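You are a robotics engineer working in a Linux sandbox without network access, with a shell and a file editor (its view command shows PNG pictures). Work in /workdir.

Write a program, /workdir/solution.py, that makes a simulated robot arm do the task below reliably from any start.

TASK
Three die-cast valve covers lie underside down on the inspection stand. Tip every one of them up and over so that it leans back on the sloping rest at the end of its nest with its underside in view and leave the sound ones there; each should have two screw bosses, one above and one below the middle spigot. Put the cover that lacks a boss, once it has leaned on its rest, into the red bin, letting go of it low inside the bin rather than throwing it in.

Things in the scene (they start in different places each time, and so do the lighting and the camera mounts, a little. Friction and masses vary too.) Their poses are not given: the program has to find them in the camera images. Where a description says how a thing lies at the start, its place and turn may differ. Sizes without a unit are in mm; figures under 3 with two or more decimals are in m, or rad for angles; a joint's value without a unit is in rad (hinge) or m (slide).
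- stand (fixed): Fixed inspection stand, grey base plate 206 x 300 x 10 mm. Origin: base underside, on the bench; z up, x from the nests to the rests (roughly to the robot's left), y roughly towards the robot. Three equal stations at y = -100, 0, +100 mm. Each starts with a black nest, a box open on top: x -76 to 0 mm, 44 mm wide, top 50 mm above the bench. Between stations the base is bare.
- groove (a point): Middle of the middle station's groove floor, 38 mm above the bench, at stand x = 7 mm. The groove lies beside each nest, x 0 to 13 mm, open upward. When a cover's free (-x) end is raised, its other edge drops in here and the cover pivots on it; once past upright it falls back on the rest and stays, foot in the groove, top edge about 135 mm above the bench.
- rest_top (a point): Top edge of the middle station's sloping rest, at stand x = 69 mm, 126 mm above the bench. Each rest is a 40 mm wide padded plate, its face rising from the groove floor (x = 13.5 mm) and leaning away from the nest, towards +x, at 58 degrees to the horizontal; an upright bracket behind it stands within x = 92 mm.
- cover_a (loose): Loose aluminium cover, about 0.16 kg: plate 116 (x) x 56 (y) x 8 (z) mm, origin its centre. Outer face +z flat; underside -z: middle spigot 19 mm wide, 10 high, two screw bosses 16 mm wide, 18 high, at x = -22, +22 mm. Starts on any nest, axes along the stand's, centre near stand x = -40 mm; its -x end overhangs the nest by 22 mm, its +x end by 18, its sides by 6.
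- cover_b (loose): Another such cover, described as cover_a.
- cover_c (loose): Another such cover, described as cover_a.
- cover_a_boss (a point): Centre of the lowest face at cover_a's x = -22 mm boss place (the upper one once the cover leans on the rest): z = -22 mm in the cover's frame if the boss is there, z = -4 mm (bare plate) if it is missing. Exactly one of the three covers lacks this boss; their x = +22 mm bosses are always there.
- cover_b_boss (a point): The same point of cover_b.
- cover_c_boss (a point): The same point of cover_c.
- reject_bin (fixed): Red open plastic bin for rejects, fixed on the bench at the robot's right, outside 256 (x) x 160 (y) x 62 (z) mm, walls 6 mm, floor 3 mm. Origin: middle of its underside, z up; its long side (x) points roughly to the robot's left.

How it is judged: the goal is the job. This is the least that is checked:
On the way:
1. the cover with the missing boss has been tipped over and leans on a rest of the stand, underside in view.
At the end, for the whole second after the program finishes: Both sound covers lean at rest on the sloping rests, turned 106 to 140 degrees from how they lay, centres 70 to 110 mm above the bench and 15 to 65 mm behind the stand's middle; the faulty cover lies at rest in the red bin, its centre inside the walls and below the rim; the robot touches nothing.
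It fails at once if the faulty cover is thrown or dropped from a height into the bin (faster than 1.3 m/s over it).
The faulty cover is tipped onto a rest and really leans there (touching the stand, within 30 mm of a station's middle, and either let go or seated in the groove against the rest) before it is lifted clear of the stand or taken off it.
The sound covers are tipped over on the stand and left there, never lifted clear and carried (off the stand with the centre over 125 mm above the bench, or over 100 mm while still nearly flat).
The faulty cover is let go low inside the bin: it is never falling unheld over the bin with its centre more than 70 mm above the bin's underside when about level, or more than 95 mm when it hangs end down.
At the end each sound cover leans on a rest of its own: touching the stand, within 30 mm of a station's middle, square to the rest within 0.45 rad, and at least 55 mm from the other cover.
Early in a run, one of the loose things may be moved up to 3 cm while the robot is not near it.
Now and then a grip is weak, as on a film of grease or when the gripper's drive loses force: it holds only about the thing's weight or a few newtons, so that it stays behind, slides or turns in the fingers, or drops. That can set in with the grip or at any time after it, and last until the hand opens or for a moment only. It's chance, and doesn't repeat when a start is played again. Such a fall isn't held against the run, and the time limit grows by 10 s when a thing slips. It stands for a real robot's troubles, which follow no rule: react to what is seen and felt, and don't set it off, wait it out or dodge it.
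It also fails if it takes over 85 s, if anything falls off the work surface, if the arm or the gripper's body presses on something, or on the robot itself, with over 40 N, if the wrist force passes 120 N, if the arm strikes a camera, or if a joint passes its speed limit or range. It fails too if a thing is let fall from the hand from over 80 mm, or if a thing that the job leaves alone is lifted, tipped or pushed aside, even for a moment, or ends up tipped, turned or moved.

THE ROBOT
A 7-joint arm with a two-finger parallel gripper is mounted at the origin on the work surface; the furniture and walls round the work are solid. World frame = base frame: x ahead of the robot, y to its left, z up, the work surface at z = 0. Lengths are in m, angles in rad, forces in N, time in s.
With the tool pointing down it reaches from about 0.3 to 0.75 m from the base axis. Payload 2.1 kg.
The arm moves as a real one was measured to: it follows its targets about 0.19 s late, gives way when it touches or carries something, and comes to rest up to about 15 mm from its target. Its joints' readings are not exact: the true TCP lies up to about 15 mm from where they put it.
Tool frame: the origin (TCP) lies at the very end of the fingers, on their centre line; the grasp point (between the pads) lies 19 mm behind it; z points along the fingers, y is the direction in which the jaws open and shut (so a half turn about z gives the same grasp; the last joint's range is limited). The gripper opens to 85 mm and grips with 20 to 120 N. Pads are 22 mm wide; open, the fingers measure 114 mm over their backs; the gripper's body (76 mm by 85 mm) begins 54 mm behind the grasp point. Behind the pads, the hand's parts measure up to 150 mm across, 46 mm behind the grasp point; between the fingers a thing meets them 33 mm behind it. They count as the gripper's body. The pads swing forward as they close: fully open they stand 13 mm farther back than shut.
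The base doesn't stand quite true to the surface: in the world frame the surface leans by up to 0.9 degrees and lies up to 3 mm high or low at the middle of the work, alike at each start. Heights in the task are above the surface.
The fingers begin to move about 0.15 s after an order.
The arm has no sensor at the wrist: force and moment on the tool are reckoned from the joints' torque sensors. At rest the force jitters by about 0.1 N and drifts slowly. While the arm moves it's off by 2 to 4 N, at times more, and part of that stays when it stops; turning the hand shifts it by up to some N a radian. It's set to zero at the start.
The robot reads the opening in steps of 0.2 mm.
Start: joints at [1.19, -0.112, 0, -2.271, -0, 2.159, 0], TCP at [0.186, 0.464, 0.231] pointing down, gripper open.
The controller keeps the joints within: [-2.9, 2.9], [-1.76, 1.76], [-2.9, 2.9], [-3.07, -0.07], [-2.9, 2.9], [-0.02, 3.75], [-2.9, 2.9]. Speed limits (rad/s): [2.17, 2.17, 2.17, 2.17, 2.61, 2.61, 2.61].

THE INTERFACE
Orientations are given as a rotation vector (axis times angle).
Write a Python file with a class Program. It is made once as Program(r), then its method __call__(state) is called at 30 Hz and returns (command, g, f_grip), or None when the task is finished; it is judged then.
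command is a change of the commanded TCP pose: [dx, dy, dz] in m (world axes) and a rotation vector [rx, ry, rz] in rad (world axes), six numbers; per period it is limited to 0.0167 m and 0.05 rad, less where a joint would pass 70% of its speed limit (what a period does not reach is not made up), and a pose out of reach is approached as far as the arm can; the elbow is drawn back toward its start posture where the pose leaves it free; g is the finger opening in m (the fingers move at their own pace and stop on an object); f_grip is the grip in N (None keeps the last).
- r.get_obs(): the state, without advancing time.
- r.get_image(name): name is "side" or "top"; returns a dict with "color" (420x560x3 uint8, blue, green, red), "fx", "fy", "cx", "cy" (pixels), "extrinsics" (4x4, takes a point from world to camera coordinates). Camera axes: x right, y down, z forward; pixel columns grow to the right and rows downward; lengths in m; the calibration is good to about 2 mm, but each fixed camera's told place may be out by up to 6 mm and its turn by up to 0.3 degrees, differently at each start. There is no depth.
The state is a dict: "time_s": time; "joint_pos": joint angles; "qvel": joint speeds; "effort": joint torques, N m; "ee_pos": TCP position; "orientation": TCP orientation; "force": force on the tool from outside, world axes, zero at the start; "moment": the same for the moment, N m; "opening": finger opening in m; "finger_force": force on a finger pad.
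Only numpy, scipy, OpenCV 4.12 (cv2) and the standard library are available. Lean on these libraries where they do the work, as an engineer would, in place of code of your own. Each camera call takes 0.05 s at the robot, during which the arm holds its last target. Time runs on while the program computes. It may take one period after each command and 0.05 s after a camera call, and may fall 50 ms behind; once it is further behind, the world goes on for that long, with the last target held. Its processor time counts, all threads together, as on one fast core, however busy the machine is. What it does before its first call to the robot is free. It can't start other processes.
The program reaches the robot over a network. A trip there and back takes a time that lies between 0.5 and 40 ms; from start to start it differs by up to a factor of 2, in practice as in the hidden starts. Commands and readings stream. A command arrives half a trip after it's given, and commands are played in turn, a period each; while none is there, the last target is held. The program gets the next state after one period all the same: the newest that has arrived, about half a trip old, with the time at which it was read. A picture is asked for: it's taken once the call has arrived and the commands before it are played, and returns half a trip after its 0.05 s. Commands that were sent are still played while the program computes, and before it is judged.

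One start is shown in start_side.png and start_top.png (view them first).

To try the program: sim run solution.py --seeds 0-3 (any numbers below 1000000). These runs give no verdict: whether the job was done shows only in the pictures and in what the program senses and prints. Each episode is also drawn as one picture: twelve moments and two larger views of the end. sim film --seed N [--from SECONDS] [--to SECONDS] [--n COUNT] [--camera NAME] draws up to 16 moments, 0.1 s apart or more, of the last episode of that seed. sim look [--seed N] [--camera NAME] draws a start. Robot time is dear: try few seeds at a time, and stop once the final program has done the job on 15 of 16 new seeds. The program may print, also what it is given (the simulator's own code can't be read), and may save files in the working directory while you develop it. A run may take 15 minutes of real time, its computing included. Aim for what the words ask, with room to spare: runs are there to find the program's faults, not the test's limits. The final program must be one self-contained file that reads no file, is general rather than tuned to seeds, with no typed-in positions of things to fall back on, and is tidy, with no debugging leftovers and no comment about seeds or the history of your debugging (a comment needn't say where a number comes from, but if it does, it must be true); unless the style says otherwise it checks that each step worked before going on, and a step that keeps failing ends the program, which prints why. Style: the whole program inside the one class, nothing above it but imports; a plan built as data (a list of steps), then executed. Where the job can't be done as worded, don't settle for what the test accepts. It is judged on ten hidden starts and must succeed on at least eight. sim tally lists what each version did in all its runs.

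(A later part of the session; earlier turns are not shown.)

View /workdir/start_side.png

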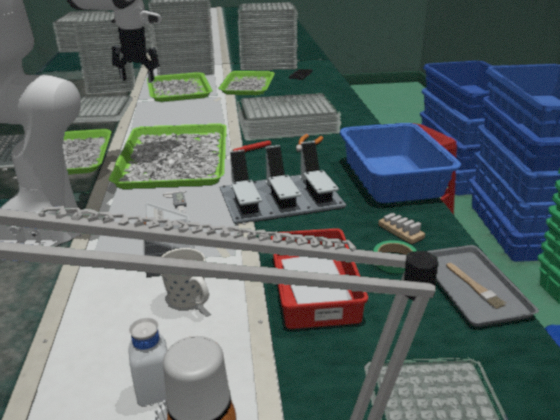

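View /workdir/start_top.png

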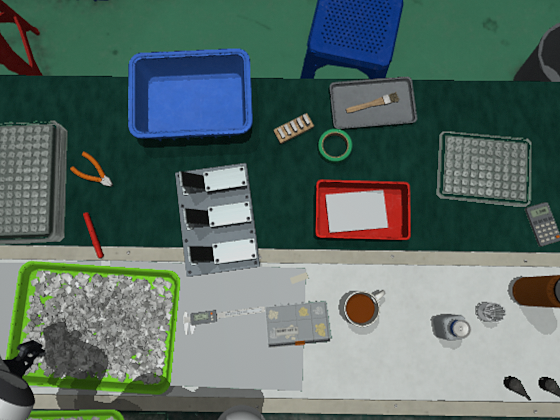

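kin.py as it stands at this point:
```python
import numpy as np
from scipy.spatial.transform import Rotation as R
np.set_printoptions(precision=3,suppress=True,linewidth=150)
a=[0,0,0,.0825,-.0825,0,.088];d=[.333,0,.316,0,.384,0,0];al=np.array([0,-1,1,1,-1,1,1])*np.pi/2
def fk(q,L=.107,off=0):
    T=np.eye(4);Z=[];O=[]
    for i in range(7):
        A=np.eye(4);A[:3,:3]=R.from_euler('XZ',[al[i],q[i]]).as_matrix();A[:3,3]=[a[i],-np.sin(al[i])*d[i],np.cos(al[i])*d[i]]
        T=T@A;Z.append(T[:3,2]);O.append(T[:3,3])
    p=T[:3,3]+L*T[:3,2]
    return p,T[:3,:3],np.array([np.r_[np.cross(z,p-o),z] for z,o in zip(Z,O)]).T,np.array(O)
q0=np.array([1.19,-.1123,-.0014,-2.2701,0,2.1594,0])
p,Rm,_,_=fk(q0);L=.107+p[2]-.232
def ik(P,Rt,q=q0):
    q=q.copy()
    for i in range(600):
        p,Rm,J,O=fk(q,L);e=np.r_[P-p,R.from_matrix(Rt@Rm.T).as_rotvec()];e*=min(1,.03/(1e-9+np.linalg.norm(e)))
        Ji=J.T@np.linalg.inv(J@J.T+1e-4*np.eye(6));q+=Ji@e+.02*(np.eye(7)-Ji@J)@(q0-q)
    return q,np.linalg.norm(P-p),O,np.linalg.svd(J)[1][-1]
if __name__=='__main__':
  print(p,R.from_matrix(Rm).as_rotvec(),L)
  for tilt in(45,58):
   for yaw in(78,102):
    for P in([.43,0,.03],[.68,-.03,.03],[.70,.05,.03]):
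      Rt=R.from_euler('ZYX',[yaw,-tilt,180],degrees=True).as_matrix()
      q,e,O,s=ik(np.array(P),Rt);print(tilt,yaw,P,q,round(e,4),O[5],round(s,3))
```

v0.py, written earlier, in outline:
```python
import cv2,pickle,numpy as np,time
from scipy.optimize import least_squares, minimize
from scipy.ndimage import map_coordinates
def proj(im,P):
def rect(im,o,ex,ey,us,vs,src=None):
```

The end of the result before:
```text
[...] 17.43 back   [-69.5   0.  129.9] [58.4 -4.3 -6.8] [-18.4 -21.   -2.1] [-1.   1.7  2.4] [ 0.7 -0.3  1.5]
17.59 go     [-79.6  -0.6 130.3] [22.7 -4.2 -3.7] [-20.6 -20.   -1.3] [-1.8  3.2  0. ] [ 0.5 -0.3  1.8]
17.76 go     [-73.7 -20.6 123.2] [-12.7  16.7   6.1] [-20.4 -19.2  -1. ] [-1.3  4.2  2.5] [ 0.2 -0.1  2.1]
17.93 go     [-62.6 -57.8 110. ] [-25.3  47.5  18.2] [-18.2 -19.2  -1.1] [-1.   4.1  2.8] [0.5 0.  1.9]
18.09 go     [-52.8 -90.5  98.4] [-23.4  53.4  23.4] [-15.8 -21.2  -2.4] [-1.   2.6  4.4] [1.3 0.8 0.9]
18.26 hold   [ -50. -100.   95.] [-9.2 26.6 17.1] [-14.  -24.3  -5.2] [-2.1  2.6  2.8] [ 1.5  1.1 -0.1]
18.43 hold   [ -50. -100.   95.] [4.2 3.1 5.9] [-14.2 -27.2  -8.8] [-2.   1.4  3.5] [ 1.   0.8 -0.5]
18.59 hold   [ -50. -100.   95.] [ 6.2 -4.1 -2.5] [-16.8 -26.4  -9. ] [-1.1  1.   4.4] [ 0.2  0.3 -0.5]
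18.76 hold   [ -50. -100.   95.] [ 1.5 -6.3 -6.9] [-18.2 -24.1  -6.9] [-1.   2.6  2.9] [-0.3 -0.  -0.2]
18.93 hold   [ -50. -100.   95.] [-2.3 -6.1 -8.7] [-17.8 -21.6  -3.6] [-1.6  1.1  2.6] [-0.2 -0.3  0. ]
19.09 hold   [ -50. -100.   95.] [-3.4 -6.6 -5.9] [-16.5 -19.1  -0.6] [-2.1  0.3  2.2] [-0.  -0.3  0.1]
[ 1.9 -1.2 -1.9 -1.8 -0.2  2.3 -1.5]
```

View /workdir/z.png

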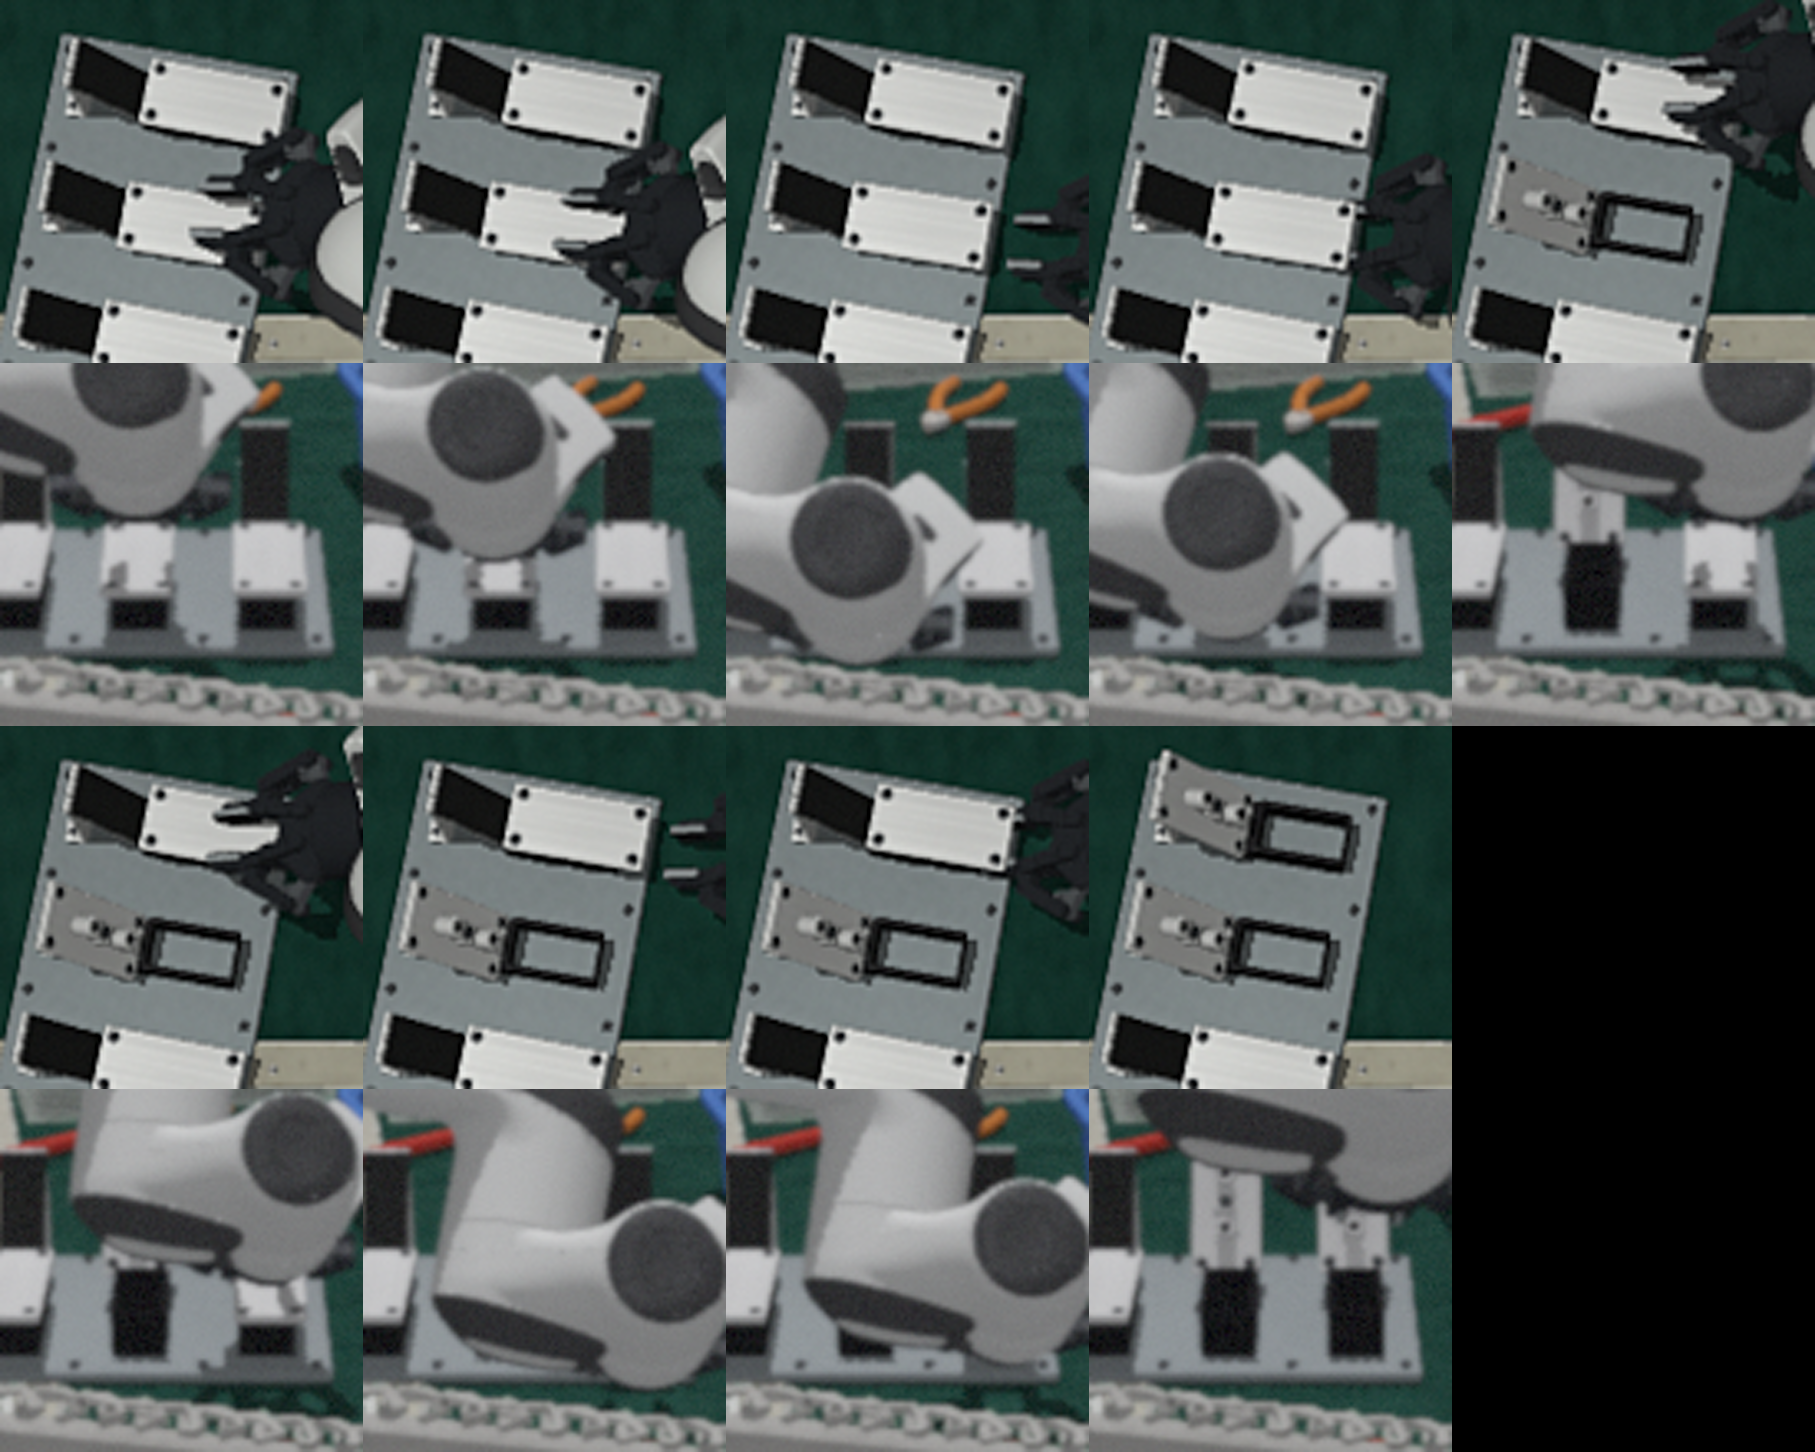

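```bash
cd /workdir; cat > j.py <<'E'
import pickle,sys
from kin import *
log=pickle.load(open(sys.argv[1],'rb'))[0]
for l in log[:150:8]+log[150::30]:
    q=l['joint_pos'];p,Rm,J,O=fk(q,L)
    n=np.linalg.svd(J)[2][-1];n*=np.sign(n[0])
    print('%.1f'%l['time_s'],q,'elbow',O[3],'null',round(n@(q0-q),2),n,round(np.abs(l['qvel']).max(),2))
E
python3 j.py d/e0.pkl
```

```text
0.0 [ 1.19  -0.112 -0.001 -2.27  -0.     2.159  0.   ] elbow [0.017 0.043 0.656] null 0.0 [ 0.709 -0.    -0.695  0.    -0.094 -0.     0.071] 0.0
0.4 [ 1.19  -0.112 -0.002 -2.27  -0.     2.159  0.   ] elbow [0.017 0.043 0.656] null -0.0 [ 0.709 -0.    -0.695  0.    -0.094 -0.     0.071] 0.02
0.7 [ 1.186 -0.114 -0.014 -2.275  0.     2.162 -0.01 ] elbow [0.018 0.042 0.656] null -0.01 [ 0.709 -0.001 -0.695 -0.    -0.095  0.     0.072] 0.12
0.9 [ 1.166 -0.148 -0.039 -2.326  0.     2.202 -0.062] elbow [0.017 0.031 0.658] null -0.0 [ 0.706 -0.004 -0.69  -0.    -0.127  0.     0.096] 0.28
1.2 [ 1.135 -0.22  -0.081 -2.415 -0.     2.263 -0.146] elbow [0.011 0.007 0.659] null 0.0 [ 0.694 -0.012 -0.677  0.    -0.195 -0.     0.147] 0.38
1.4 [ 1.092 -0.307 -0.143 -2.518 -0.     2.334 -0.265] elbow [ 0.002 -0.021  0.659] null 0.02 [ 0.666 -0.029 -0.657  0.    -0.282 -0.     0.211] 0.51
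1.7 [ 1.039 -0.391 -0.232 -2.614  0.     2.403 -0.42 ] elbow [-0.007 -0.049  0.656] null 0.05 [ 0.624 -0.056 -0.628 -0.    -0.371  0.     0.275] 0.66
2.0 [ 0.984 -0.458 -0.352 -2.683  0.019  2.461 -0.62 ] elbow [-0.015 -0.074  0.651] null 0.09 [ 0.573 -0.094 -0.596 -0.002 -0.447  0.005  0.328] 0.84
2.2 [ 0.942 -0.493 -0.505 -2.709  0.067  2.494 -0.862] elbow [-0.018 -0.093  0.646] null 0.13 [ 0.53  -0.14  -0.565 -0.006 -0.499  0.019  0.363] 0.97
2.5 [ 0.932 -0.497 -0.685 -2.696  0.149  2.506 -1.132] elbow [-0.015 -0.107  0.641] null 0.18 [ 0.492 -0.197 -0.532 -0.015 -0.533  0.045  0.387] 1.04
2.8 [ 0.964 -0.47  -0.886 -2.627  0.27   2.49  -1.413] elbow [-0.003 -0.116  0.638] null 0.25 [ 0.462 -0.268 -0.489 -0.027 -0.553  0.088  0.401] 1.04
3.0 [ 1.09  -0.369 -1.146 -2.485  0.447  2.377 -1.692] elbow [ 0.029 -0.108  0.64 ] null 0.32 [ 0.442 -0.379 -0.426 -0.044 -0.545  0.167  0.391] 1.21
3.3 [ 1.373 -0.237 -1.519 -2.34   0.589  2.255 -1.887] elbow [ 0.067 -0.085  0.641] null 1.1 [ 0.063 -0.563  0.009 -0.064 -0.633  0.287  0.438] 1.43
3.6 [ 1.639 -0.293 -1.803 -2.219  0.491  2.252 -1.884] elbow [ 0.088 -0.104  0.63 ] null -1.85 [ 0.388  0.431 -0.46   0.046  0.531 -0.192 -0.363] 0.63
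3.9 [ 1.726 -0.479 -1.923 -2.204  0.374  2.293 -1.883] elbow [ 0.103 -0.157  0.6  ] null -1.77 [ 0.358  0.424 -0.403  0.04   0.584 -0.153 -0.404] 0.79
4.1 [ 1.775 -0.67  -1.991 -2.198  0.288  2.358 -1.892] elbow [ 0.119 -0.203  0.56 ] null -1.6 [ 0.313  0.417 -0.325  0.034  0.64  -0.12  -0.443] 0.6
4.4 [ 1.799 -0.794 -2.024 -2.174  0.229  2.391 -1.902] elbow [ 0.129 -0.227  0.529] null -1.48 [ 0.289  0.409 -0.285  0.028  0.668 -0.096 -0.461] 0.34
4.7 [ 1.802 -0.859 -2.033 -2.157  0.187  2.405 -1.903] elbow [ 0.132 -0.239  0.512] null -1.4 [ 0.275  0.407 -0.265  0.024  0.68  -0.079 -0.468] 0.14
4.9 [ 1.802 -0.877 -2.033 -2.149  0.161  2.415 -1.903] elbow [ 0.133 -0.242  0.507] null -1.37 [ 0.268  0.405 -0.257  0.02   0.686 -0.067 -0.472] 0.08
5.1 [ 1.8   -0.877 -2.033 -2.148  0.146  2.419 -1.897] elbow [ 0.133 -0.243  0.507] null -1.36 [ 0.267  0.403 -0.256  0.019  0.688 -0.061 -0.473] 0.07
6.2 [ 1.775 -0.904 -2.013 -2.154  0.089  2.427 -1.844] elbow [ 0.128 -0.249  0.501] null -1.24 [ 0.249  0.408 -0.235  0.012  0.696 -0.037 -0.48 ] 0.07
7.2 [ 1.775 -0.959 -2.03  -2.154  0.037  2.452 -1.837] elbow [ 0.129 -0.259  0.485] null -1.16 [ 0.243  0.399 -0.217  0.005  0.705 -0.015 -0.487] 0.05
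8.4 [ 1.776 -0.981 -2.04  -2.153  0.018  2.464 -1.836] elbow [ 0.13  -0.262  0.478] null -1.14 [ 0.242  0.395 -0.21   0.002  0.709 -0.007 -0.489] 0.01
9.4 [ 1.706 -0.981 -2.025 -2.118 -0.016  2.394 -1.818] elbow [ 0.112 -0.27   0.479] null -1.1 [ 0.244  0.417 -0.234 -0.002  0.695  0.007 -0.478] 0.3
10.4 [ 1.713 -1.074 -2.108 -2.045 -0.099  2.335 -1.874] elbow [ 0.112 -0.285  0.447] null -1.11 [ 0.275  0.412 -0.265 -0.013  0.684  0.043 -0.463] 0.09
11.5 [ 1.724 -1.093 -2.108 -2.039 -0.116  2.364 -1.874] elbow [ 0.116 -0.286  0.441] null -1.08 [ 0.268  0.406 -0.255 -0.015  0.692  0.05  -0.466] 0.04
12.5 [ 1.758 -1.096 -2.108 -2.06  -0.116  2.411 -1.865] elbow [ 0.126 -0.282  0.44 ] null -1.07 [ 0.261  0.395 -0.237 -0.015  0.702  0.049 -0.473] 0.05
13.6 [ 1.771 -1.096 -2.108 -2.072 -0.116  2.436 -1.851] elbow [ 0.129 -0.28   0.44 ] null -1.06 [ 0.257  0.39  -0.227 -0.015  0.707  0.048 -0.478] 0.04
14.6 [ 1.702 -1.048 -2.019 -2.105 -0.104  2.399 -1.796] elbow [ 0.112 -0.279  0.46 ] null -0.96 [ 0.23   0.421 -0.219 -0.014  0.701  0.044 -0.479] 0.17
15.6 [ 1.695 -0.946 -1.873 -2.191 -0.029  2.404 -1.681] elbow [ 0.112 -0.259  0.498] null -0.85 [ 0.172  0.448 -0.172 -0.004  0.705  0.013 -0.493] 0.16
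16.6 [ 1.808 -0.939 -1.888 -2.214 -0.003  2.525 -1.64 ] elbow [ 0.14  -0.244  0.499] null -0.87 [ 0.165  0.406 -0.143 -0.     0.728  0.001 -0.507] 0.03
17.6 [ 1.674 -0.921 -1.902 -2.172 -0.002  2.403 -1.713] elbow [ 0.105 -0.258  0.503] null -0.94 [ 0.191  0.442 -0.194 -0.     0.702  0.001 -0.488] 0.47
18.6 [ 2.008 -1.104 -2.065 -1.739 -0.07   2.275 -1.708] elbow [ 0.193 -0.241  0.44 ] null -1.2 [ 0.244  0.408 -0.357 -0.009  0.686  0.029 -0.419] 0.2
19.7 [ 1.972 -1.132 -2.035 -1.743 -0.124  2.258 -1.671] elbow [ 0.186 -0.249  0.434] null -1.07 [ 0.23   0.421 -0.348 -0.015  0.686  0.052 -0.419] 0.05
20.7 [ 1.967 -1.177 -2.035 -1.743 -0.166  2.258 -1.667] elbow [ 0.186 -0.254  0.42 ] null -0.99 [ 0.225  0.424 -0.34  -0.02   0.688  0.071 -0.419] 0.04
21.7 [ 1.966 -1.205 -2.039 -1.739 -0.186  2.259 -1.667] elbow [ 0.187 -0.256  0.411] null -0.96 [ 0.224  0.425 -0.336 -0.023  0.689  0.079 -0.418] 0.0
22.8 [ 1.94  -1.205 -2.024 -1.724 -0.2    2.265 -1.655] elbow [ 0.18  -0.26   0.412] null -0.93 [ 0.216  0.425 -0.338 -0.024  0.691  0.084 -0.415] 0.15
23.8 [ 1.896 -1.284 -2.062 -1.641 -0.251  2.168 -1.732] elbow [ 0.169 -0.274  0.385] null -0.92 [ 0.231  0.427 -0.373 -0.029  0.678  0.107 -0.392] 0.14
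25.0 [ 1.912 -1.31  -2.066 -1.615 -0.275  2.175 -1.738] elbow [ 0.174 -0.273  0.376] null -0.9 [ 0.228  0.422 -0.376 -0.032  0.681  0.116 -0.387] 0.02
26.0 [ 1.94  -1.315 -2.065 -1.632 -0.276  2.214 -1.735] elbow [ 0.182 -0.268  0.375] null -0.89 [ 0.226  0.419 -0.363 -0.032  0.688  0.116 -0.393] 0.04
27.1 [ 1.954 -1.315 -2.065 -1.647 -0.277  2.241 -1.717] elbow [ 0.185 -0.266  0.375] null -0.88 [ 0.224  0.416 -0.353 -0.033  0.692  0.116 -0.397] 0.01
28.1 [ 1.915 -1.274 -2.019 -1.681 -0.278  2.238 -1.671] elbow [ 0.175 -0.269  0.391] null -0.82 [ 0.209  0.431 -0.346 -0.033  0.689  0.117 -0.402] 0.11
29.1 [ 1.913 -1.17  -1.917 -1.776 -0.238  2.229 -1.547] elbow [ 0.174 -0.258  0.43 ] null -0.73 [ 0.174  0.462 -0.32  -0.029  0.683  0.104 -0.419] 0.11
30.1 [ 2.007 -1.161 -1.926 -1.806 -0.232  2.339 -1.489] elbow [ 0.197 -0.24   0.433] null -0.73 [ 0.171  0.44  -0.291 -0.029  0.703  0.097 -0.434] 0.04
31.1 [ 1.937 -1.159 -1.938 -1.779 -0.23   2.289 -1.528] elbow [ 0.18  -0.254  0.432] null -0.76 [ 0.18   0.445 -0.313 -0.028  0.694  0.098 -0.424] 0.46
32.1 [ 1.76  -1.141 -1.885 -1.531 -0.211  1.881 -1.658] elbow [ 0.133 -0.278  0.441] null -0.88 [ 0.166  0.48  -0.45  -0.024  0.629  0.094 -0.367] 0.35
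```

```bash
cd /workdir; cat > ks.py <<'E'
from kin import *
import itertools
def go(q,P,Rt,T,k,rec):
    p0,R0,_,_=fk(q,L);w=R.from_matrix(Rt@R0.T).as_rotvec();n=int(T*30)
    for i in range(1,n+1):
        u=.5-.5*np.cos(np.pi*i/n);p,Rm,J,O=fk(q,L)
        e=np.r_[p0+u*(P-p0)-p,R.from_matrix(R.from_rotvec(u*w).as_matrix()@R0@Rm.T).as_rotvec()]
        Ji=J.T@np.linalg.inv(J@J.T+1e-5*np.eye(6));dq=Ji@e+k*(np.eye(7)-Ji@J)@(q0-q);q=q+dq;rec.append(np.r_[q,abs(dq/[2.17,2.17,2.17,2.17,2.61,2.61,2.61]).max()*30,O[3,2]])
    return q
def H(y,t):return R.from_euler('ZYX',[y,-t,180],degrees=True).as_matrix()
if __name__=='__main__':
 for k in(.005,.01):
  for (x,y,a) in itertools.product((.52,.59),(.04,.17),(78,102)):
    S=R.from_euler('z',a,degrees=True).as_matrix();W=lambda *p:np.array([x,y,0])+S@p/1e3
    r=[];q=go(q0,W(-60,100,190),H(a,50),2.6,k,r);m=np.max(r,0)[7]
    for s in(100,0,-100):
        for P,T in(((-30,s,66),3),((-125,s,27),2),((-90,s,27),2),((-50,s,120),1.5),((30,s,125),1.5),((-100,s,140),1.5)):q=go(q,W(*P),H(a,50),T,k,r)
    q=go(q,W(40,-100,90),H(a,50),4,k,r);q=go(q,W(-40,-100,115),H(a,50),2,k,r);r2=[]
    q=go(q,np.array([.56,-.25,.1]),H(a+90,-8),3,k,r2);q=go(q,np.array([.56,-.25,.01]),H(a+90,-8),3,k,r2)
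    print(k,x,y,a,round(m,2),np.min(r,0),np.max(r,0)[:8],'\n      bin',q,np.min(r2,0)[[1,8]],np.max(r2,0)[7].round(2))
E
python3 ks.py
```

```text
0.005 0.52 0.04 78 0.54 [ 0.832 -1.458 -1.999 -2.995 -0.613  2.108 -1.786  0.001  0.34 ] [ 1.798 -0.113 -0.002 -1.825  0.002  2.648 -0.     0.536] 
      bin [ 1.588 -1.14  -1.938 -2.002 -1.375  2.181 -2.591] [-1.368  0.379] 0.26
0.005 0.52 0.04 102 0.57 [ 0.963 -1.617 -1.974 -2.859 -0.68   1.613 -1.935  0.002  0.301] [ 2.064 -0.113 -0.002 -1.204  0.042  2.448 -0.001  0.567] 
      bin [ 1.546 -1.241 -1.881 -1.979 -1.384  2.115 -3.055] [-1.503  0.343] 0.29
0.005 0.52 0.17 78 0.51 [ 1.076 -1.395 -2.047 -2.949 -0.633  2.16  -1.71   0.001  0.357] [ 2.023 -0.113 -0.002 -2.041  0.057  3.011 -0.     0.511] 
      bin [ 1.593 -1.129 -1.946 -2.003 -1.365  2.192 -2.593] [-1.307  0.395] 0.29
0.005 0.52 0.17 102 0.54 [ 1.111 -1.577 -2.007 -2.796 -0.66   1.857 -1.899  0.001  0.309] [ 2.179 -0.113 -0.002 -1.463  0.178  2.528 -0.001  0.537] 
      bin [ 1.55  -1.228 -1.889 -1.979 -1.373  2.126 -3.057] [-1.475  0.349] 0.32
0.005 0.59 0.04 78 0.58 [ 0.969 -1.559 -2.006 -2.885 -0.657  2.017 -1.722  0.001  0.313] [ 1.978 -0.113 -0.002 -1.531  0.002  2.616 -0.     0.581] 
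      bin [ 1.582 -1.155 -1.928 -2.002 -1.387  2.169 -2.589] [-1.465  0.35 ] 0.26
0.005 0.59 0.04 102 0.68 [ 1.03  -1.897 -2.338 -2.773 -0.694  0.967 -2.12   0.001  0.178] [ 3.03  -0.113 -0.002  0.591  0.117  2.454 -0.001 15.755] 
      bin [ 1.541 -1.255 -1.872 -1.978 -1.395  2.102 -3.053] [-1.573  0.325] 0.3
0.005 0.59 0.17 78 0.58 [ 1.086 -1.5   -2.042 -2.817 -0.67   2.16  -1.661  0.001  0.327] [ 2.166 -0.113 -0.002 -1.754  0.213  2.915 -0.     0.58 ] 
      bin [ 1.588 -1.142 -1.937 -2.002 -1.376  2.18  -2.591] [-1.412  0.364] 0.29
0.005 0.59 0.17 102 0.74 [ 1.108 -1.678 -2.013 -2.7   -0.719  1.677 -1.963  0.002  0.286] [ 2.399 -0.113 -0.002 -0.957  0.412  2.516 -0.001  0.743] 
      bin [ 1.544 -1.247 -1.877 -1.979 -1.389  2.109 -3.054] [-1.574  0.324] 0.3
0.01 0.52 0.04 78 0.54 [ 0.833 -1.485 -1.995 -2.995 -0.636  2.106 -1.73   0.001  0.333] [ 1.797 -0.113 -0.002 -1.822  0.002  2.638 -0.     0.537] 
      bin [ 1.599 -1.115 -1.956 -2.003 -1.353  2.205 -2.596] [-1.369  0.379] 0.26
0.01 0.52 0.04 102 0.57 [ 0.966 -1.644 -1.933 -2.859 -0.715  1.612 -1.893  0.001  0.295] [ 2.059 -0.113 -0.002 -1.201  0.042  2.448 -0.001  0.569] 
      bin [ 1.567 -1.181 -1.92  -1.982 -1.333  2.168 -3.066] [-1.497  0.344] 0.29
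0.01 0.52 0.17 78 0.51 [ 1.078 -1.423 -2.063 -2.949 -0.664  2.16  -1.61   0.002  0.349] [ 2.021 -0.113 -0.002 -2.037  0.053  3.    -0.     0.514] 
      bin [ 1.601 -1.112 -1.958 -2.004 -1.35   2.208 -2.597] [-1.313  0.393] 0.29
0.01 0.52 0.17 102 0.54 [ 1.114 -1.604 -1.966 -2.796 -0.686  1.855 -1.865  0.002  0.303] [ 2.179 -0.113 -0.002 -1.46   0.165  2.528 -0.001  0.538] 
      bin [ 1.568 -1.178 -1.922 -1.982 -1.33   2.171 -3.066] [-1.472  0.35 ] 0.32
0.01 0.59 0.04 78 0.58 [ 0.971 -1.585 -1.985 -2.885 -0.67   2.014 -1.643  0.001  0.306] [ 1.977 -0.113 -0.002 -1.528  0.002  2.616 -0.     0.582] 
      bin [ 1.597 -1.119 -1.953 -2.003 -1.356  2.201 -2.595] [-1.466  0.35 ] 0.26
0.01 0.59 0.04 102 0.67 [ 1.033 -1.779 -2.371 -2.773 -1.303  1.052 -2.137  0.001  0.211] [ 3.191 -0.113 -0.002  0.442  0.104  2.454 -0.001 20.909] 
      bin [ 3.217 -1.236 -0.859  1.129 -2.103  2.074 -4.188] [-1.538  0.384] 0.48
0.01 0.59 0.17 78 0.58 [ 1.087 -1.526 -2.043 -2.818 -0.683  2.16  -1.571  0.002  0.32 ] [ 2.165 -0.113 -0.002 -1.753  0.2    2.906 -0.     0.584] 
      bin [ 1.599 -1.115 -1.955 -2.003 -1.353  2.204 -2.596] [-1.416  0.363] 0.29
0.01 0.59 0.17 102 0.73 [ 1.109 -1.705 -1.945 -2.7   -0.747  1.675 -1.923  0.002  0.281] [ 2.396 -0.113 -0.002 -0.953  0.39   2.516 -0.001  0.726] 
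      bin [ 1.566 -1.183 -1.919 -1.982 -1.335  2.166 -3.065] [-1.57   0.325] 0.3
```

```bash
cd /workdir; cat > f.py <<'E'
import pickle,sys,cv2,numpy as np
from v0 import *
from scipy.spatial.transform import Rotation as Rot
log,ims,o,S=pickle.load(open('d/e0.pkl','rb'))
out=[]
for n,t,s,st in ims[1:]:
    if n in('touch','low'):
        R=Rot.from_rotvec(st['orientation']).as_matrix();print(st['opening'])
        a=rect(t,st['ee_pos'],R[:,2],R[:,1],np.arange(-.12,.04,.0004),np.arange(-.09,.09,.0004))
        b=np.clip(a*3.,0,255).astype(np.uint8)
        for x in range(0,400,25):cv2.line(a,(x,0),(x,8),(0,0,255))
        for y in range(0,450,25):cv2.line(a,(392,y),(400,y),(0,0,255))
        cv2.drawMarker(a,(300,225),(0,0,255))
        out.append(cv2.vconcat([a,b]))
cv2.imwrite('z.png',cv2.hconcat(out))
E
python3 f.py
```

View /workdir/z.png

```text
0.029999
0.029999
0.029999
0.029999
```

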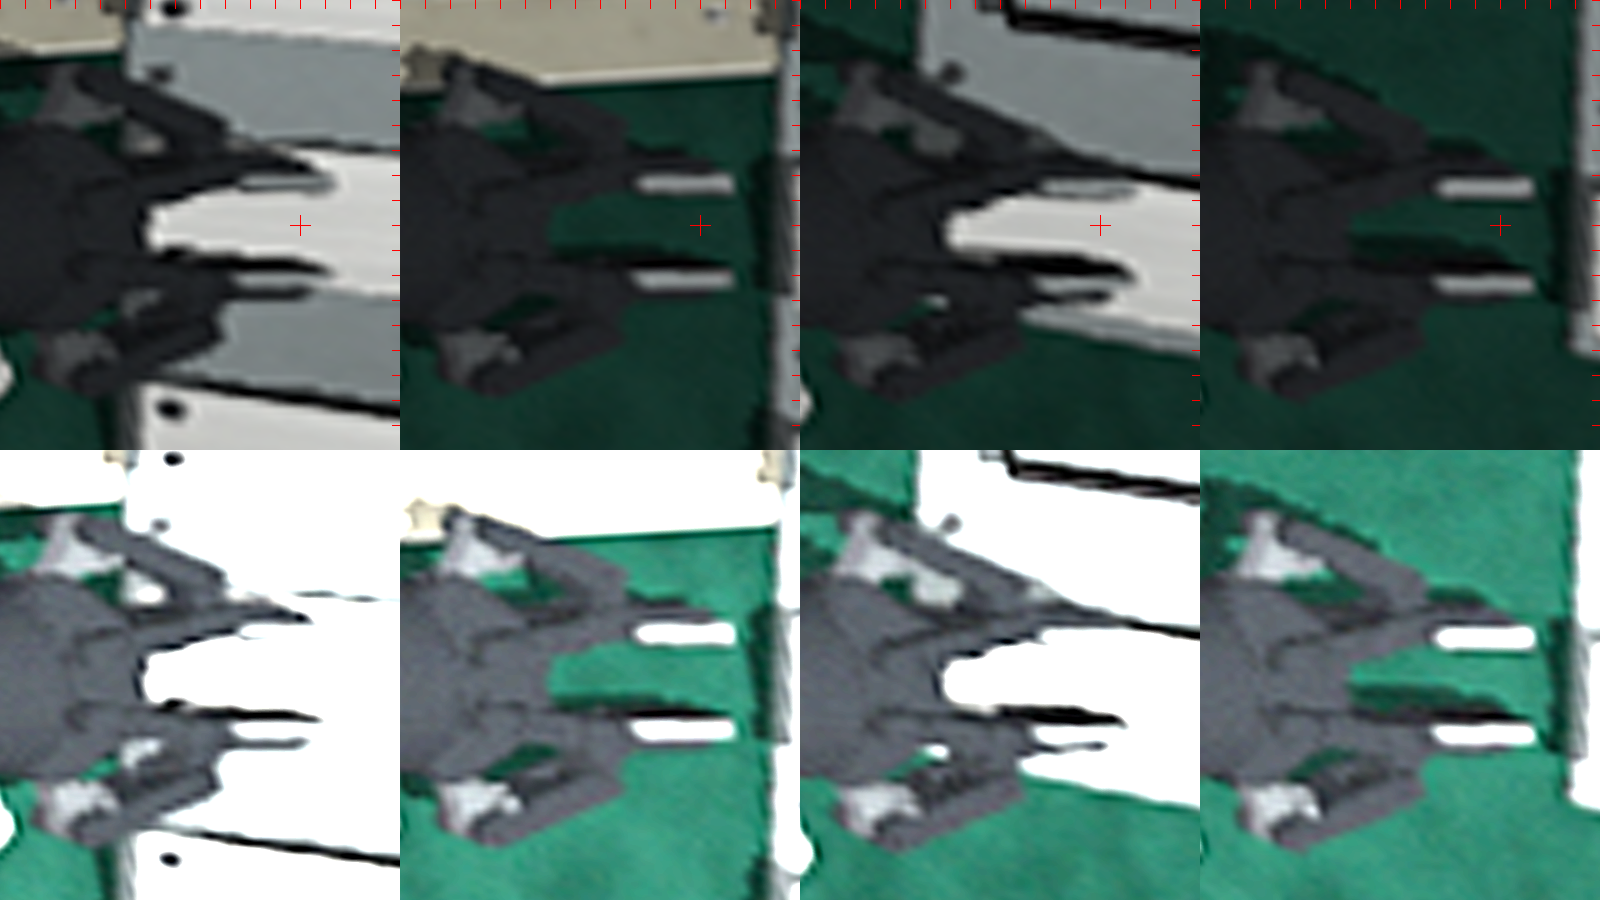

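```bash
cd /workdir; cat > solution.py <<'E'
from collections import deque

import cv2
import numpy as np
from scipy.optimize import minimize
from scipy.spatial.transform import Rotation as Rot


class Program:
    """Tips three valve covers onto their rests and bins the one that lacks a boss.

    Places are in mm in the stand's frame as the top camera sees it, unless they are called
    world. Steps are generators that yield one command a period and raise RuntimeError to fail.
    """

    RATE = 30
    TRIES = 3
    STATIONS = (0, 100, -100)
    PLATE = np.array([58, 28, 4])           # half sizes of a cover's plate
    FLAT = np.array([-40, 0, 54])           # centre of a cover on the middle nest
    LEANING = np.array([40.8, 0, 89.3])     # and on the middle rest
    LEAN = Rot.from_euler("y", 122, degrees=True)
    TILT = 45                               # of the hand from the vertical, towards the rests
    CORNER = 7.8                            # offset of the tilted fingertips' corners from the TCP
    FORK = 0.030                            # opening at which the fingers straddle the bosses
    GRIP = 60
    BLOCKED = 22                            # force that stops a move

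    def __init__(self, r):
        self.r = r
        self.opening = 0.085
        self.origin, self.axes = np.zeros(3), Rot.identity()
        self.offset = np.zeros(3)           # arm's reading minus camera's place, stand axes
        self.plan = [
            ("find the stand and the bin", self.survey, ()),
            ("calibrate the hand", self.calibrate, ()),
            *[(f"tip the cover at y = {y}", self.tip, (y,)) for y in self.STATIONS],
            ("inspect the undersides", self.inspect, ()),
            ("bin the faulty cover", self.reject, ()),
        ]
        self.commands = self.execute()

    def __call__(self, state):
        self.state = state
        self.pos = np.array(state["ee_pos"])
        self.rot = Rot.from_rotvec(state["orientation"])
        self.force = np.array(state["force"])
        return next(self.commands, None)

    def execute(self):
        self.target = self.sent = (self.pos, self.rot)
        self.recent = deque([self.target], maxlen=7)
        self.integral = np.zeros(6)
        for name, step, args in self.plan:
            for _ in range(self.TRIES):
                try:
                    yield from step(*args)
                    break
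                except RuntimeError as why:
                    print(f"{self.state['time_s']:.1f} s: could not {name}: {why}")
                    yield from self.back_off()
            else:
                print(f"Stopped: failed {self.TRIES} times to {name}.")
                return
        print("Done.")

    # ---------------------------------------------------------------- steps

    def survey(self):
        yield from self.hold(0.05)
        image = self.look("top")
        self.find_stand(image)
        self.find_bin(image)
        self.first = image

    def calibrate(self):
        self.opening = self.FORK
        yield from self.move([(-20, 170, 220), (-40, 60, 200), (-50, 0, 130), (-50, 0, 95)],
                             self.hand(self.TILT), speed=300)
        yield from self.hold(0.3)
        yield from self.touch_cover(self.FLAT)
        yield from self.move([(-50, 0, 85), (-130, -40, 80)])
        yield from self.hold(0.5)
        self.offset[:2] -= self.find_fingers(self.look("top"))

    def touch_cover(self, centre):
        yield from self.descend(55)
        self.offset[2] += self.here()[2] - (centre[2] + self.PLATE[2] + self.CORNER)

    def tip(self, y):
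        self.opening = self.FORK
        yield from self.move([(-130, y, 85)], self.hand(self.TILT))
        yield from self.hold(0.25)
        score, centre, turn = self.find_flat(self.look("top"), y)
        if score < 0.6:
            raise RuntimeError("no cover seen on the nest")
        yield from self.move([centre + (-10, 0, 31)])
        yield from self.hold(0.2)
        old=self.offset.copy()
        yield from self.touch_cover(self.FLAT)
        end = centre[0] - self.PLATE[0]
        yield from self.move([centre + (-10, 0, 28), (end - 30, centre[1], 82), (end - 28, centre[1], 27)], speed=200)
        yield from self.settle()
        self.find_fingers(self.look("top"), False)
        yield from self.move([(end + 14 - self.CORNER, centre[1], 26)], speed=60)
        yield from self.settle()
        angle = np.linspace(5, 108, 30)
        radius = np.interp(angle, [0, 30, 60], [-7 - end, 96, 100])
        arc = np.c_[7 - radius * np.cos(np.radians(angle)), np.full(30, centre[1]),
                    39 + radius * np.sin(np.radians(angle))]
        yield from self.move(arc - (self.CORNER, 0, self.CORNER), speed=120)
        yield from self.hold(0.4)
        yield from self.move([(-90, y, 135)])
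        yield from self.hold(0.2)
        self.look("top")

    def inspect(self):
        yield from self.move([(-130, 0, 270)])
        yield from self.hold(0.3)
        self.look("top"), self.look("side")
        self.faulty = 0

    def reject(self):
        y = self.faulty
        hand = self.hand(self.TILT)
        along = hand.apply([0, 0, 1])
        grasp = self.LEANING + (0, y, 0) + 17.5 * along
        self.opening = 0.085
        yield from self.move([grasp - 65 * along], hand)
        yield from self.settle()
        yield from self.move([grasp], speed=100)
        yield from self.settle()
        self.look("top")
        self.opening = 0
        yield from self.hold(0.8)
        self.look("top")
        yield from self.move(grasp + np.array([(-2, 0, 16), (-20, 0, 30), (-45, 0, 33)]), speed=100)
        self.look("top")
        yield from self.move([(-80, y, 108), self.bin + (0, 0, 108), self.bin + (0, 0, 60)], self.bin_turn * self.hand(0))
        yield from self.settle()
        self.look("top"), self.look("side")
        yield from self.descend(80, speed=35)
        print("release", self.here(), self.state["opening"])
        self.opening = 0.068
        yield from self.hold(0.6)
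        yield from self.move([self.bin + (0, 0, 150)])
        yield from self.move([(220, 30, 250)], self.hand(0), speed=350)
        yield from self.hold(0.3)
        self.look("top"), self.look("side")

    # ---------------------------------------------------------------- vision

    def look(self, name):
        image = dict(self.r.get_image(name))
        image["grey"] = image["color"].min(axis=2).astype(np.float32)
        return image

    def world(self, points):
        return np.asarray(points) @ self.axes.as_matrix().T / 1000 + self.origin

    def pixels(self, image, points):
        camera = np.asarray(image["extrinsics"])
        p = self.world(points) @ camera[:3, :3].T + camera[:3, 3]
        return p[..., :2] / p[..., 2:] * (image["fx"], image["fy"]) + (image["cx"], image["cy"])

    def sample(self, image, points, layer="grey"):
        """The image's values at a grid of points."""
        return cv2.remap(image[layer], self.pixels(image, points).astype(np.float32), None,
                         cv2.INTER_LINEAR, borderMode=cv2.BORDER_REPLICATE)

    @staticmethod
    def grid(half_x, half_y, step, z=0):
        x, y = np.meshgrid(np.arange(-half_x, half_x + 1e-6, step), np.arange(-half_y, half_y + 1e-6, step))
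        return np.dstack([x, y, np.full_like(x, z)])

    @staticmethod
    def turn(degrees):
        return Rot.from_euler("z", degrees, degrees=True)

    def match(self, image, pattern, centre, turn, reach, step):
        """Slides a pattern(x, y) over the plane through centre; gives the best score and place."""
        template, half = pattern
        area = self.grid(half[0] + reach, half[1] + reach, step)
        scores = cv2.matchTemplate(self.sample(image, area @ turn.as_matrix().T + centre),
                                   template, cv2.TM_CCOEFF_NORMED)
        _, score, _, (i, j) = cv2.minMaxLoc(scores)
        return score, centre + turn.apply([i * step - reach, j * step - reach, 0])

    def pattern(self, shade, half, step):
        x, y, _ = self.grid(*half, step).transpose(2, 0, 1)
        return cv2.GaussianBlur(shade(x, y).astype(np.float32), None, 1.5 / step), half

    @staticmethod
    def cover_shade(x, y):
        hole = np.hypot(abs(x) - 49, abs(y) - 19.5) < 4
        return np.select([hole, (abs(x) < 58) & (abs(y) < 28)], [0, 1], 0.4)

    def find_stand(self, image):
        def shade(x, y):
            y = (y + 50) % 100 - 50
            return np.where((abs(y) < 20) & (x > 35), 0, self.cover_shade(x + 23, y))

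        self.origin, self.axes = np.zeros(3), Rot.identity()
        pattern = self.pattern(shade, (90, 141), 3)
        score, place, yaw = max((self.match(image, pattern, np.array([550, 50, 58]), self.turn(yaw), 240, 3) + (yaw,)
                                 for yaw in range(66, 115, 4)), key=lambda m: m[0])
        if score < 0.5:
            raise RuntimeError("the stand is not seen")
        self.axes = self.turn(yaw)
        self.origin = (place + self.axes.apply([17, 0, -58])) / 1000
        seen = np.array([self.find_flat(image, y)[1] for y in self.STATIONS])
        nominal = self.FLAT + np.outer(self.STATIONS, (0, 1, 0))
        turn = self.turn(np.degrees(np.arctan2(seen[2, 0] - seen[1, 0], seen[1, 1] - seen[2, 1])))
        self.origin = self.world(np.mean(seen - turn.apply(nominal), axis=0))
        self.axes = self.axes * turn

    def find_flat(self, image, y):
        pattern = self.pattern(self.cover_shade, (63, 33), 1)
        score, place, yaw = max((self.match(image, pattern, self.FLAT + (0, y, 4), self.turn(yaw), 35, 1) + (yaw,)
                                 for yaw in range(-12, 13, 3)), key=lambda m: m[0])
        print("flat", y, round(score, 2), place.round(1), yaw)
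        return score, place - (0, 0, 4), yaw

    def find_bin(self, image):
        b, g, r = image["color"].astype(np.float32).transpose(2, 0, 1)
        image["red"] = r - 1.8 * np.maximum(b, g) - 10
        area = self.grid(450, 450, 2, 62) + (-300, 0, 0)
        mask = (self.sample(image, area, "red") > 0).astype(np.uint8)
        for outline in cv2.findContours(mask, cv2.RETR_EXTERNAL, cv2.CHAIN_APPROX_SIMPLE)[0]:
            centre, size, angle = cv2.minAreaRect(outline)
            if np.allclose(2 * np.sort(size), (160, 256), atol=25):
                self.bin = np.r_[area[0, 0, :2] + 2 * np.array(centre), 0]
                self.bin_turn = self.turn((angle + 45) % 90 - 45)
                print("bin", self.bin, size, angle)
                return
        raise RuntimeError("the red bin is not seen")

    def find_fingers(self, image, strict=True):
        """How far from the arm's reading the camera sees the light upper edges of the two pads."""
        hand = self.axes.inv() * self.rot
        half_length = 18.75 * np.sin(np.radians(self.TILT))
        pattern = self.pattern(lambda x, y: (abs(x) < 18.75) & (abs(abs(y) - 18.7) < 3.5), (26, 30), 1)
        expected = self.here() + hand.apply([11, 0, -18.75])
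        face = hand * Rot.from_euler("y", -90, degrees=True)
        score, seen = self.match(image, pattern, expected, face, 36, 1)
        camera = self.axes.inv().apply(np.linalg.inv(image["extrinsics"])[:3, 3] - self.origin) * 1000
        seen = camera + (seen - camera) * (expected[2] - camera[2]) / (seen[2] - camera[2])
        print("fingers", round(score, 2), (seen - expected).round(1), self.offset.round(1))
        if score < 0.6 and strict:
            raise RuntimeError("the fingers are not seen")
        return (seen - expected)[:2]

    # ---------------------------------------------------------------- motion

    @staticmethod
    def hand(tilt):
        """The tool pointing down, tilted towards +x, its jaws along y."""
        return Rot.from_euler("YX", [-tilt, 180], degrees=True)

    def here(self):
        return self.axes.inv().apply(self.pos - self.origin) * 1000 - self.offset

    def command(self, pos, rot, gain=0.05, free=(1, 1, 1)):
        """Follows a world pose, with PI feedback against the pose wanted one arm delay ago."""
        self.target = (pos, rot)
        self.recent.append(self.target)
        due_pos, due_rot = self.recent[0]
        error = np.r_[(due_pos - self.pos) * free, (due_rot * self.rot.inv()).as_rotvec()]
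        self.integral += gain * error
        trim = self.integral + 0.4 * error
        pos, rot = pos + trim[:3], Rot.from_rotvec(trim[3:]) * rot
        change = np.r_[pos - self.sent[0], (rot * self.sent[1].inv()).as_rotvec()]
        self.sent = (pos, rot)
        return change, self.opening, self.GRIP

    def move(self, points, hand=None, speed=250, guarded=True):
        """Moves smoothly through points, turning the hand on the way."""
        start, rot = self.target
        path = np.vstack([start, self.world(np.array(points) + self.offset)])
        way = np.r_[0, np.cumsum(np.linalg.norm(np.diff(path, axis=0), axis=1))]
        spin = np.zeros(3) if hand is None else (self.axes * hand * rot.inv()).as_rotvec()
        seconds = np.pi / 2 * max(0.2, way[-1] * 1000 / speed, np.linalg.norm(spin))
        for u in (1 - np.cos(np.linspace(0, np.pi, int(seconds * self.RATE) + 1)[1:])) / 2:
            pos = np.array([np.interp(u * way[-1], way, axis) for axis in path.T])
            yield self.command(pos, Rot.from_rotvec(u * spin) * rot, 0.05 if speed < 150 else 0.02)
            if guarded and np.linalg.norm(self.force) > self.BLOCKED:
                raise RuntimeError("the hand ran into something")

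    def hold(self, seconds, gain=0.05):
        for _ in range(int(seconds * self.RATE)):
            yield self.command(*self.target, gain)

    def settle(self):
        for _ in range(self.RATE):
            if np.linalg.norm(self.target[0] - self.pos) < 0.002:
                return
            yield self.command(*self.target, 0.07)

    def descend(self, depth, speed=25):
        """Lowers the hand until it touches something."""
        pushes = deque([self.force[2]], maxlen=15)
        for _ in range(int(depth / speed * self.RATE)):
            pos, rot = self.target
            yield self.command(pos - (0, 0, speed / 1000 / self.RATE), rot, free=(1, 1, 0))
            pushes.append(self.force[2])
            if pushes[-1] - np.median(pushes) > 4.5:
                self.target = (np.r_[pos[:2], self.pos[2]], rot)
                self.recent.extend([self.target] * self.recent.maxlen)
                return
        raise RuntimeError("nothing felt under the hand")

    def back_off(self):
        self.target = (self.pos, self.rot)
        self.recent.extend([self.target] * self.recent.maxlen)
        back = self.here() - 40 * (self.axes.inv() * self.rot).apply([0, 0, 1])
        yield from self.move([back, np.r_[back[:2], max(back[2], 170)]], speed=150, guarded=False)
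E
cat > devtail.py <<'E'

import pickle, os, time
_P=Program
class Program(_P):
    def __init__(s,r):
        super().__init__(r); s.log=[]; s.ims=[]
    def look(s,name):
        im=super().look(name)
        s.ims.append((name,{k:v for k,v in im.items() if k!='grey'},dict(s.state),s.offset.copy())); return im
    def __call__(s,st):
        c=super().__call__(st)
        s.log.append(dict(st,ref=s.target[0],cmd=s.sent[0],here=s.here(),g=s.opening))
        if c is None or (st['time_s']>84 and not hasattr(s,'saved')):
            s.saved=1
            name='r%d_%d'%(s.origin[0]*1e4,s.origin[1]*1e4)
            q=np.array([l['joint_pos'] for l in s.log])
            print(name,'yaw %.1f'%np.degrees(s.axes.as_rotvec()[2]),'q2min %.2f q4 %.2f %.2f'%(q[:,1].min(),q[:,3].min(),q[:,3].max()))
            pickle.dump(dict(log=s.log,ims=s.ims,origin=s.origin,axes=s.axes,bin=getattr(s,'bin',None),bin_turn=getattr(s,'bin_turn',None),faulty=getattr(s,'faulty',None)),open(f'/workdir/d/{name}.pkl','wb'))
        return c
E
cat > off.py <<'E'
import pickle,cv2,numpy as np,glob,time
from solution import Program,Rot
np.set_printoptions(precision=1,suppress=True,linewidth=200)
class FR:
    def get_image(s,n): return s.im
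def prep(im):
    f=FR();f.im=im;return Program(f).look('x')
def load(f):
    d=pickle.load(open(f,'rb'));p=Program(None);p.origin,p.axes,p.bin,p.bin_turn=d['origin'],d['axes'],d['bin'],d['bin_turn'];return p,d
E
python3 -c "
from off import *
for k in range(6):
    p=Program(None);im=prep(pickle.load(open(f'd/p{k}.pkl','rb'))['top']);t=time.time();p.find_stand(im);p.find_bin(im);print(p.origin*1e3,np.degrees(p.axes.as_rotvec()),time.time()-t)
log,ims,o,S=pickle.load(open('d/e0.pkl','rb'));p.origin=o;p.axes=Rot.from_matrix(S)
for n,t,s,st in ims[1:]:
    p.pos=st['ee_pos'];p.rot=Rot.from_rotvec(st['orientation']);print(n);p.find_fingers(prep(t),False)
"
```

```text
flat 0 0.9 [-41.9  -2.1  58. ] 3
flat 100 0.89 [-46.   99.7  58. ] 3
flat -100 0.92 [ -40. -100.   58.] 0
bin [-417.2  -42.2    0. ] (81.58431243896484, 129.4366455078125) 78.69007110595703
[543.6  55.4   0. ] [ 0.   0.  91.7] 0.7008090019226074
flat 0 0.9 [-43.   1.  58.] 0
flat 100 0.9 [-42. 102.  58.] 0
flat -100 0.91 [-42. -99.  58.] 0
bin [-316.8  -89.     0. ] (129.32794189453125, 81.82613372802734) 5.013113975524902
[554.5  70.2   0. ] [ 0.  0. 82.] 0.4351694583892822
flat 0 0.91 [-42.   0.  58.] 0
flat 100 0.92 [-44. 102.  58.] 0
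flat -100 0.91 [-41. -97.  58.] 0
bin [-486.   115.3    0. ] (80.40040588378906, 128.80555725097656) 76.71513366699219
[556.5 159.6   0. ] [ 0.   0.  98.9] 0.42806363105773926
flat 0 0.92 [-42.   1.  58.] 0
flat 100 0.92 [-38.  100.9  58. ] -3
flat -100 0.93 [ -44.2 -102.8   58. ] -3
bin [-409.  -46.    0.] (80.0, 129.0) 90.0
[568.9  66.1   0. ] [ 0.   0.  80.3] 0.42247629165649414
flat 0 0.88 [-39.   0.  58.] 0
flat 100 0.89 [-39.  99.  58.] 0
flat -100 0.89 [-42. -98.  58.] 0
bin [-334.5  -37.9    0. ] (128.09669494628906, 80.63175964355469) 12.407418251037598
[572.1  97.4   0. ] [ 0.   0.  81.1] 0.39318370819091797
flat 0 0.9 [-42.   2.  58.] 0
flat 100 0.89 [-42.  99.  58.] 0
flat -100 0.92 [-42. -98.  58.] 0
bin [-452.8  -70.3    0. ] (128.72047424316406, 80.96932983398438) 4.763641834259033
[569.8 132.8   0. ] [ 0.  0. 86.] 0.3976097106933594
above
fingers 0.39 [-1.4 17.8 -0. ] [0. 0. 0.]
touch
fingers 0.37 [-9.4 29.  -0. ] [0. 0. 0.]
low
fingers 0.97 [ 2.3  0.3 -0. ] [0. 0. 0.]
nest
fingers 0.24 [ 6.8 31.9 -0. ] [0. 0. 0.]
above
fingers 0.4 [-15.9  21.9   0. ] [0. 0. 0.]
touch
fingers 0.39 [-10.8  26.7   0. ] [0. 0. 0.]
low
fingers 0.98 [ 2.3 -0.6 -0. ] [0. 0. 0.]
nest
fingers 0.32 [23.3 38.3  0. ] [0. 0. 0.]
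end
fingers 0.97 [ 3.2 -1.3  0. ] [0. 0. 0.]
```

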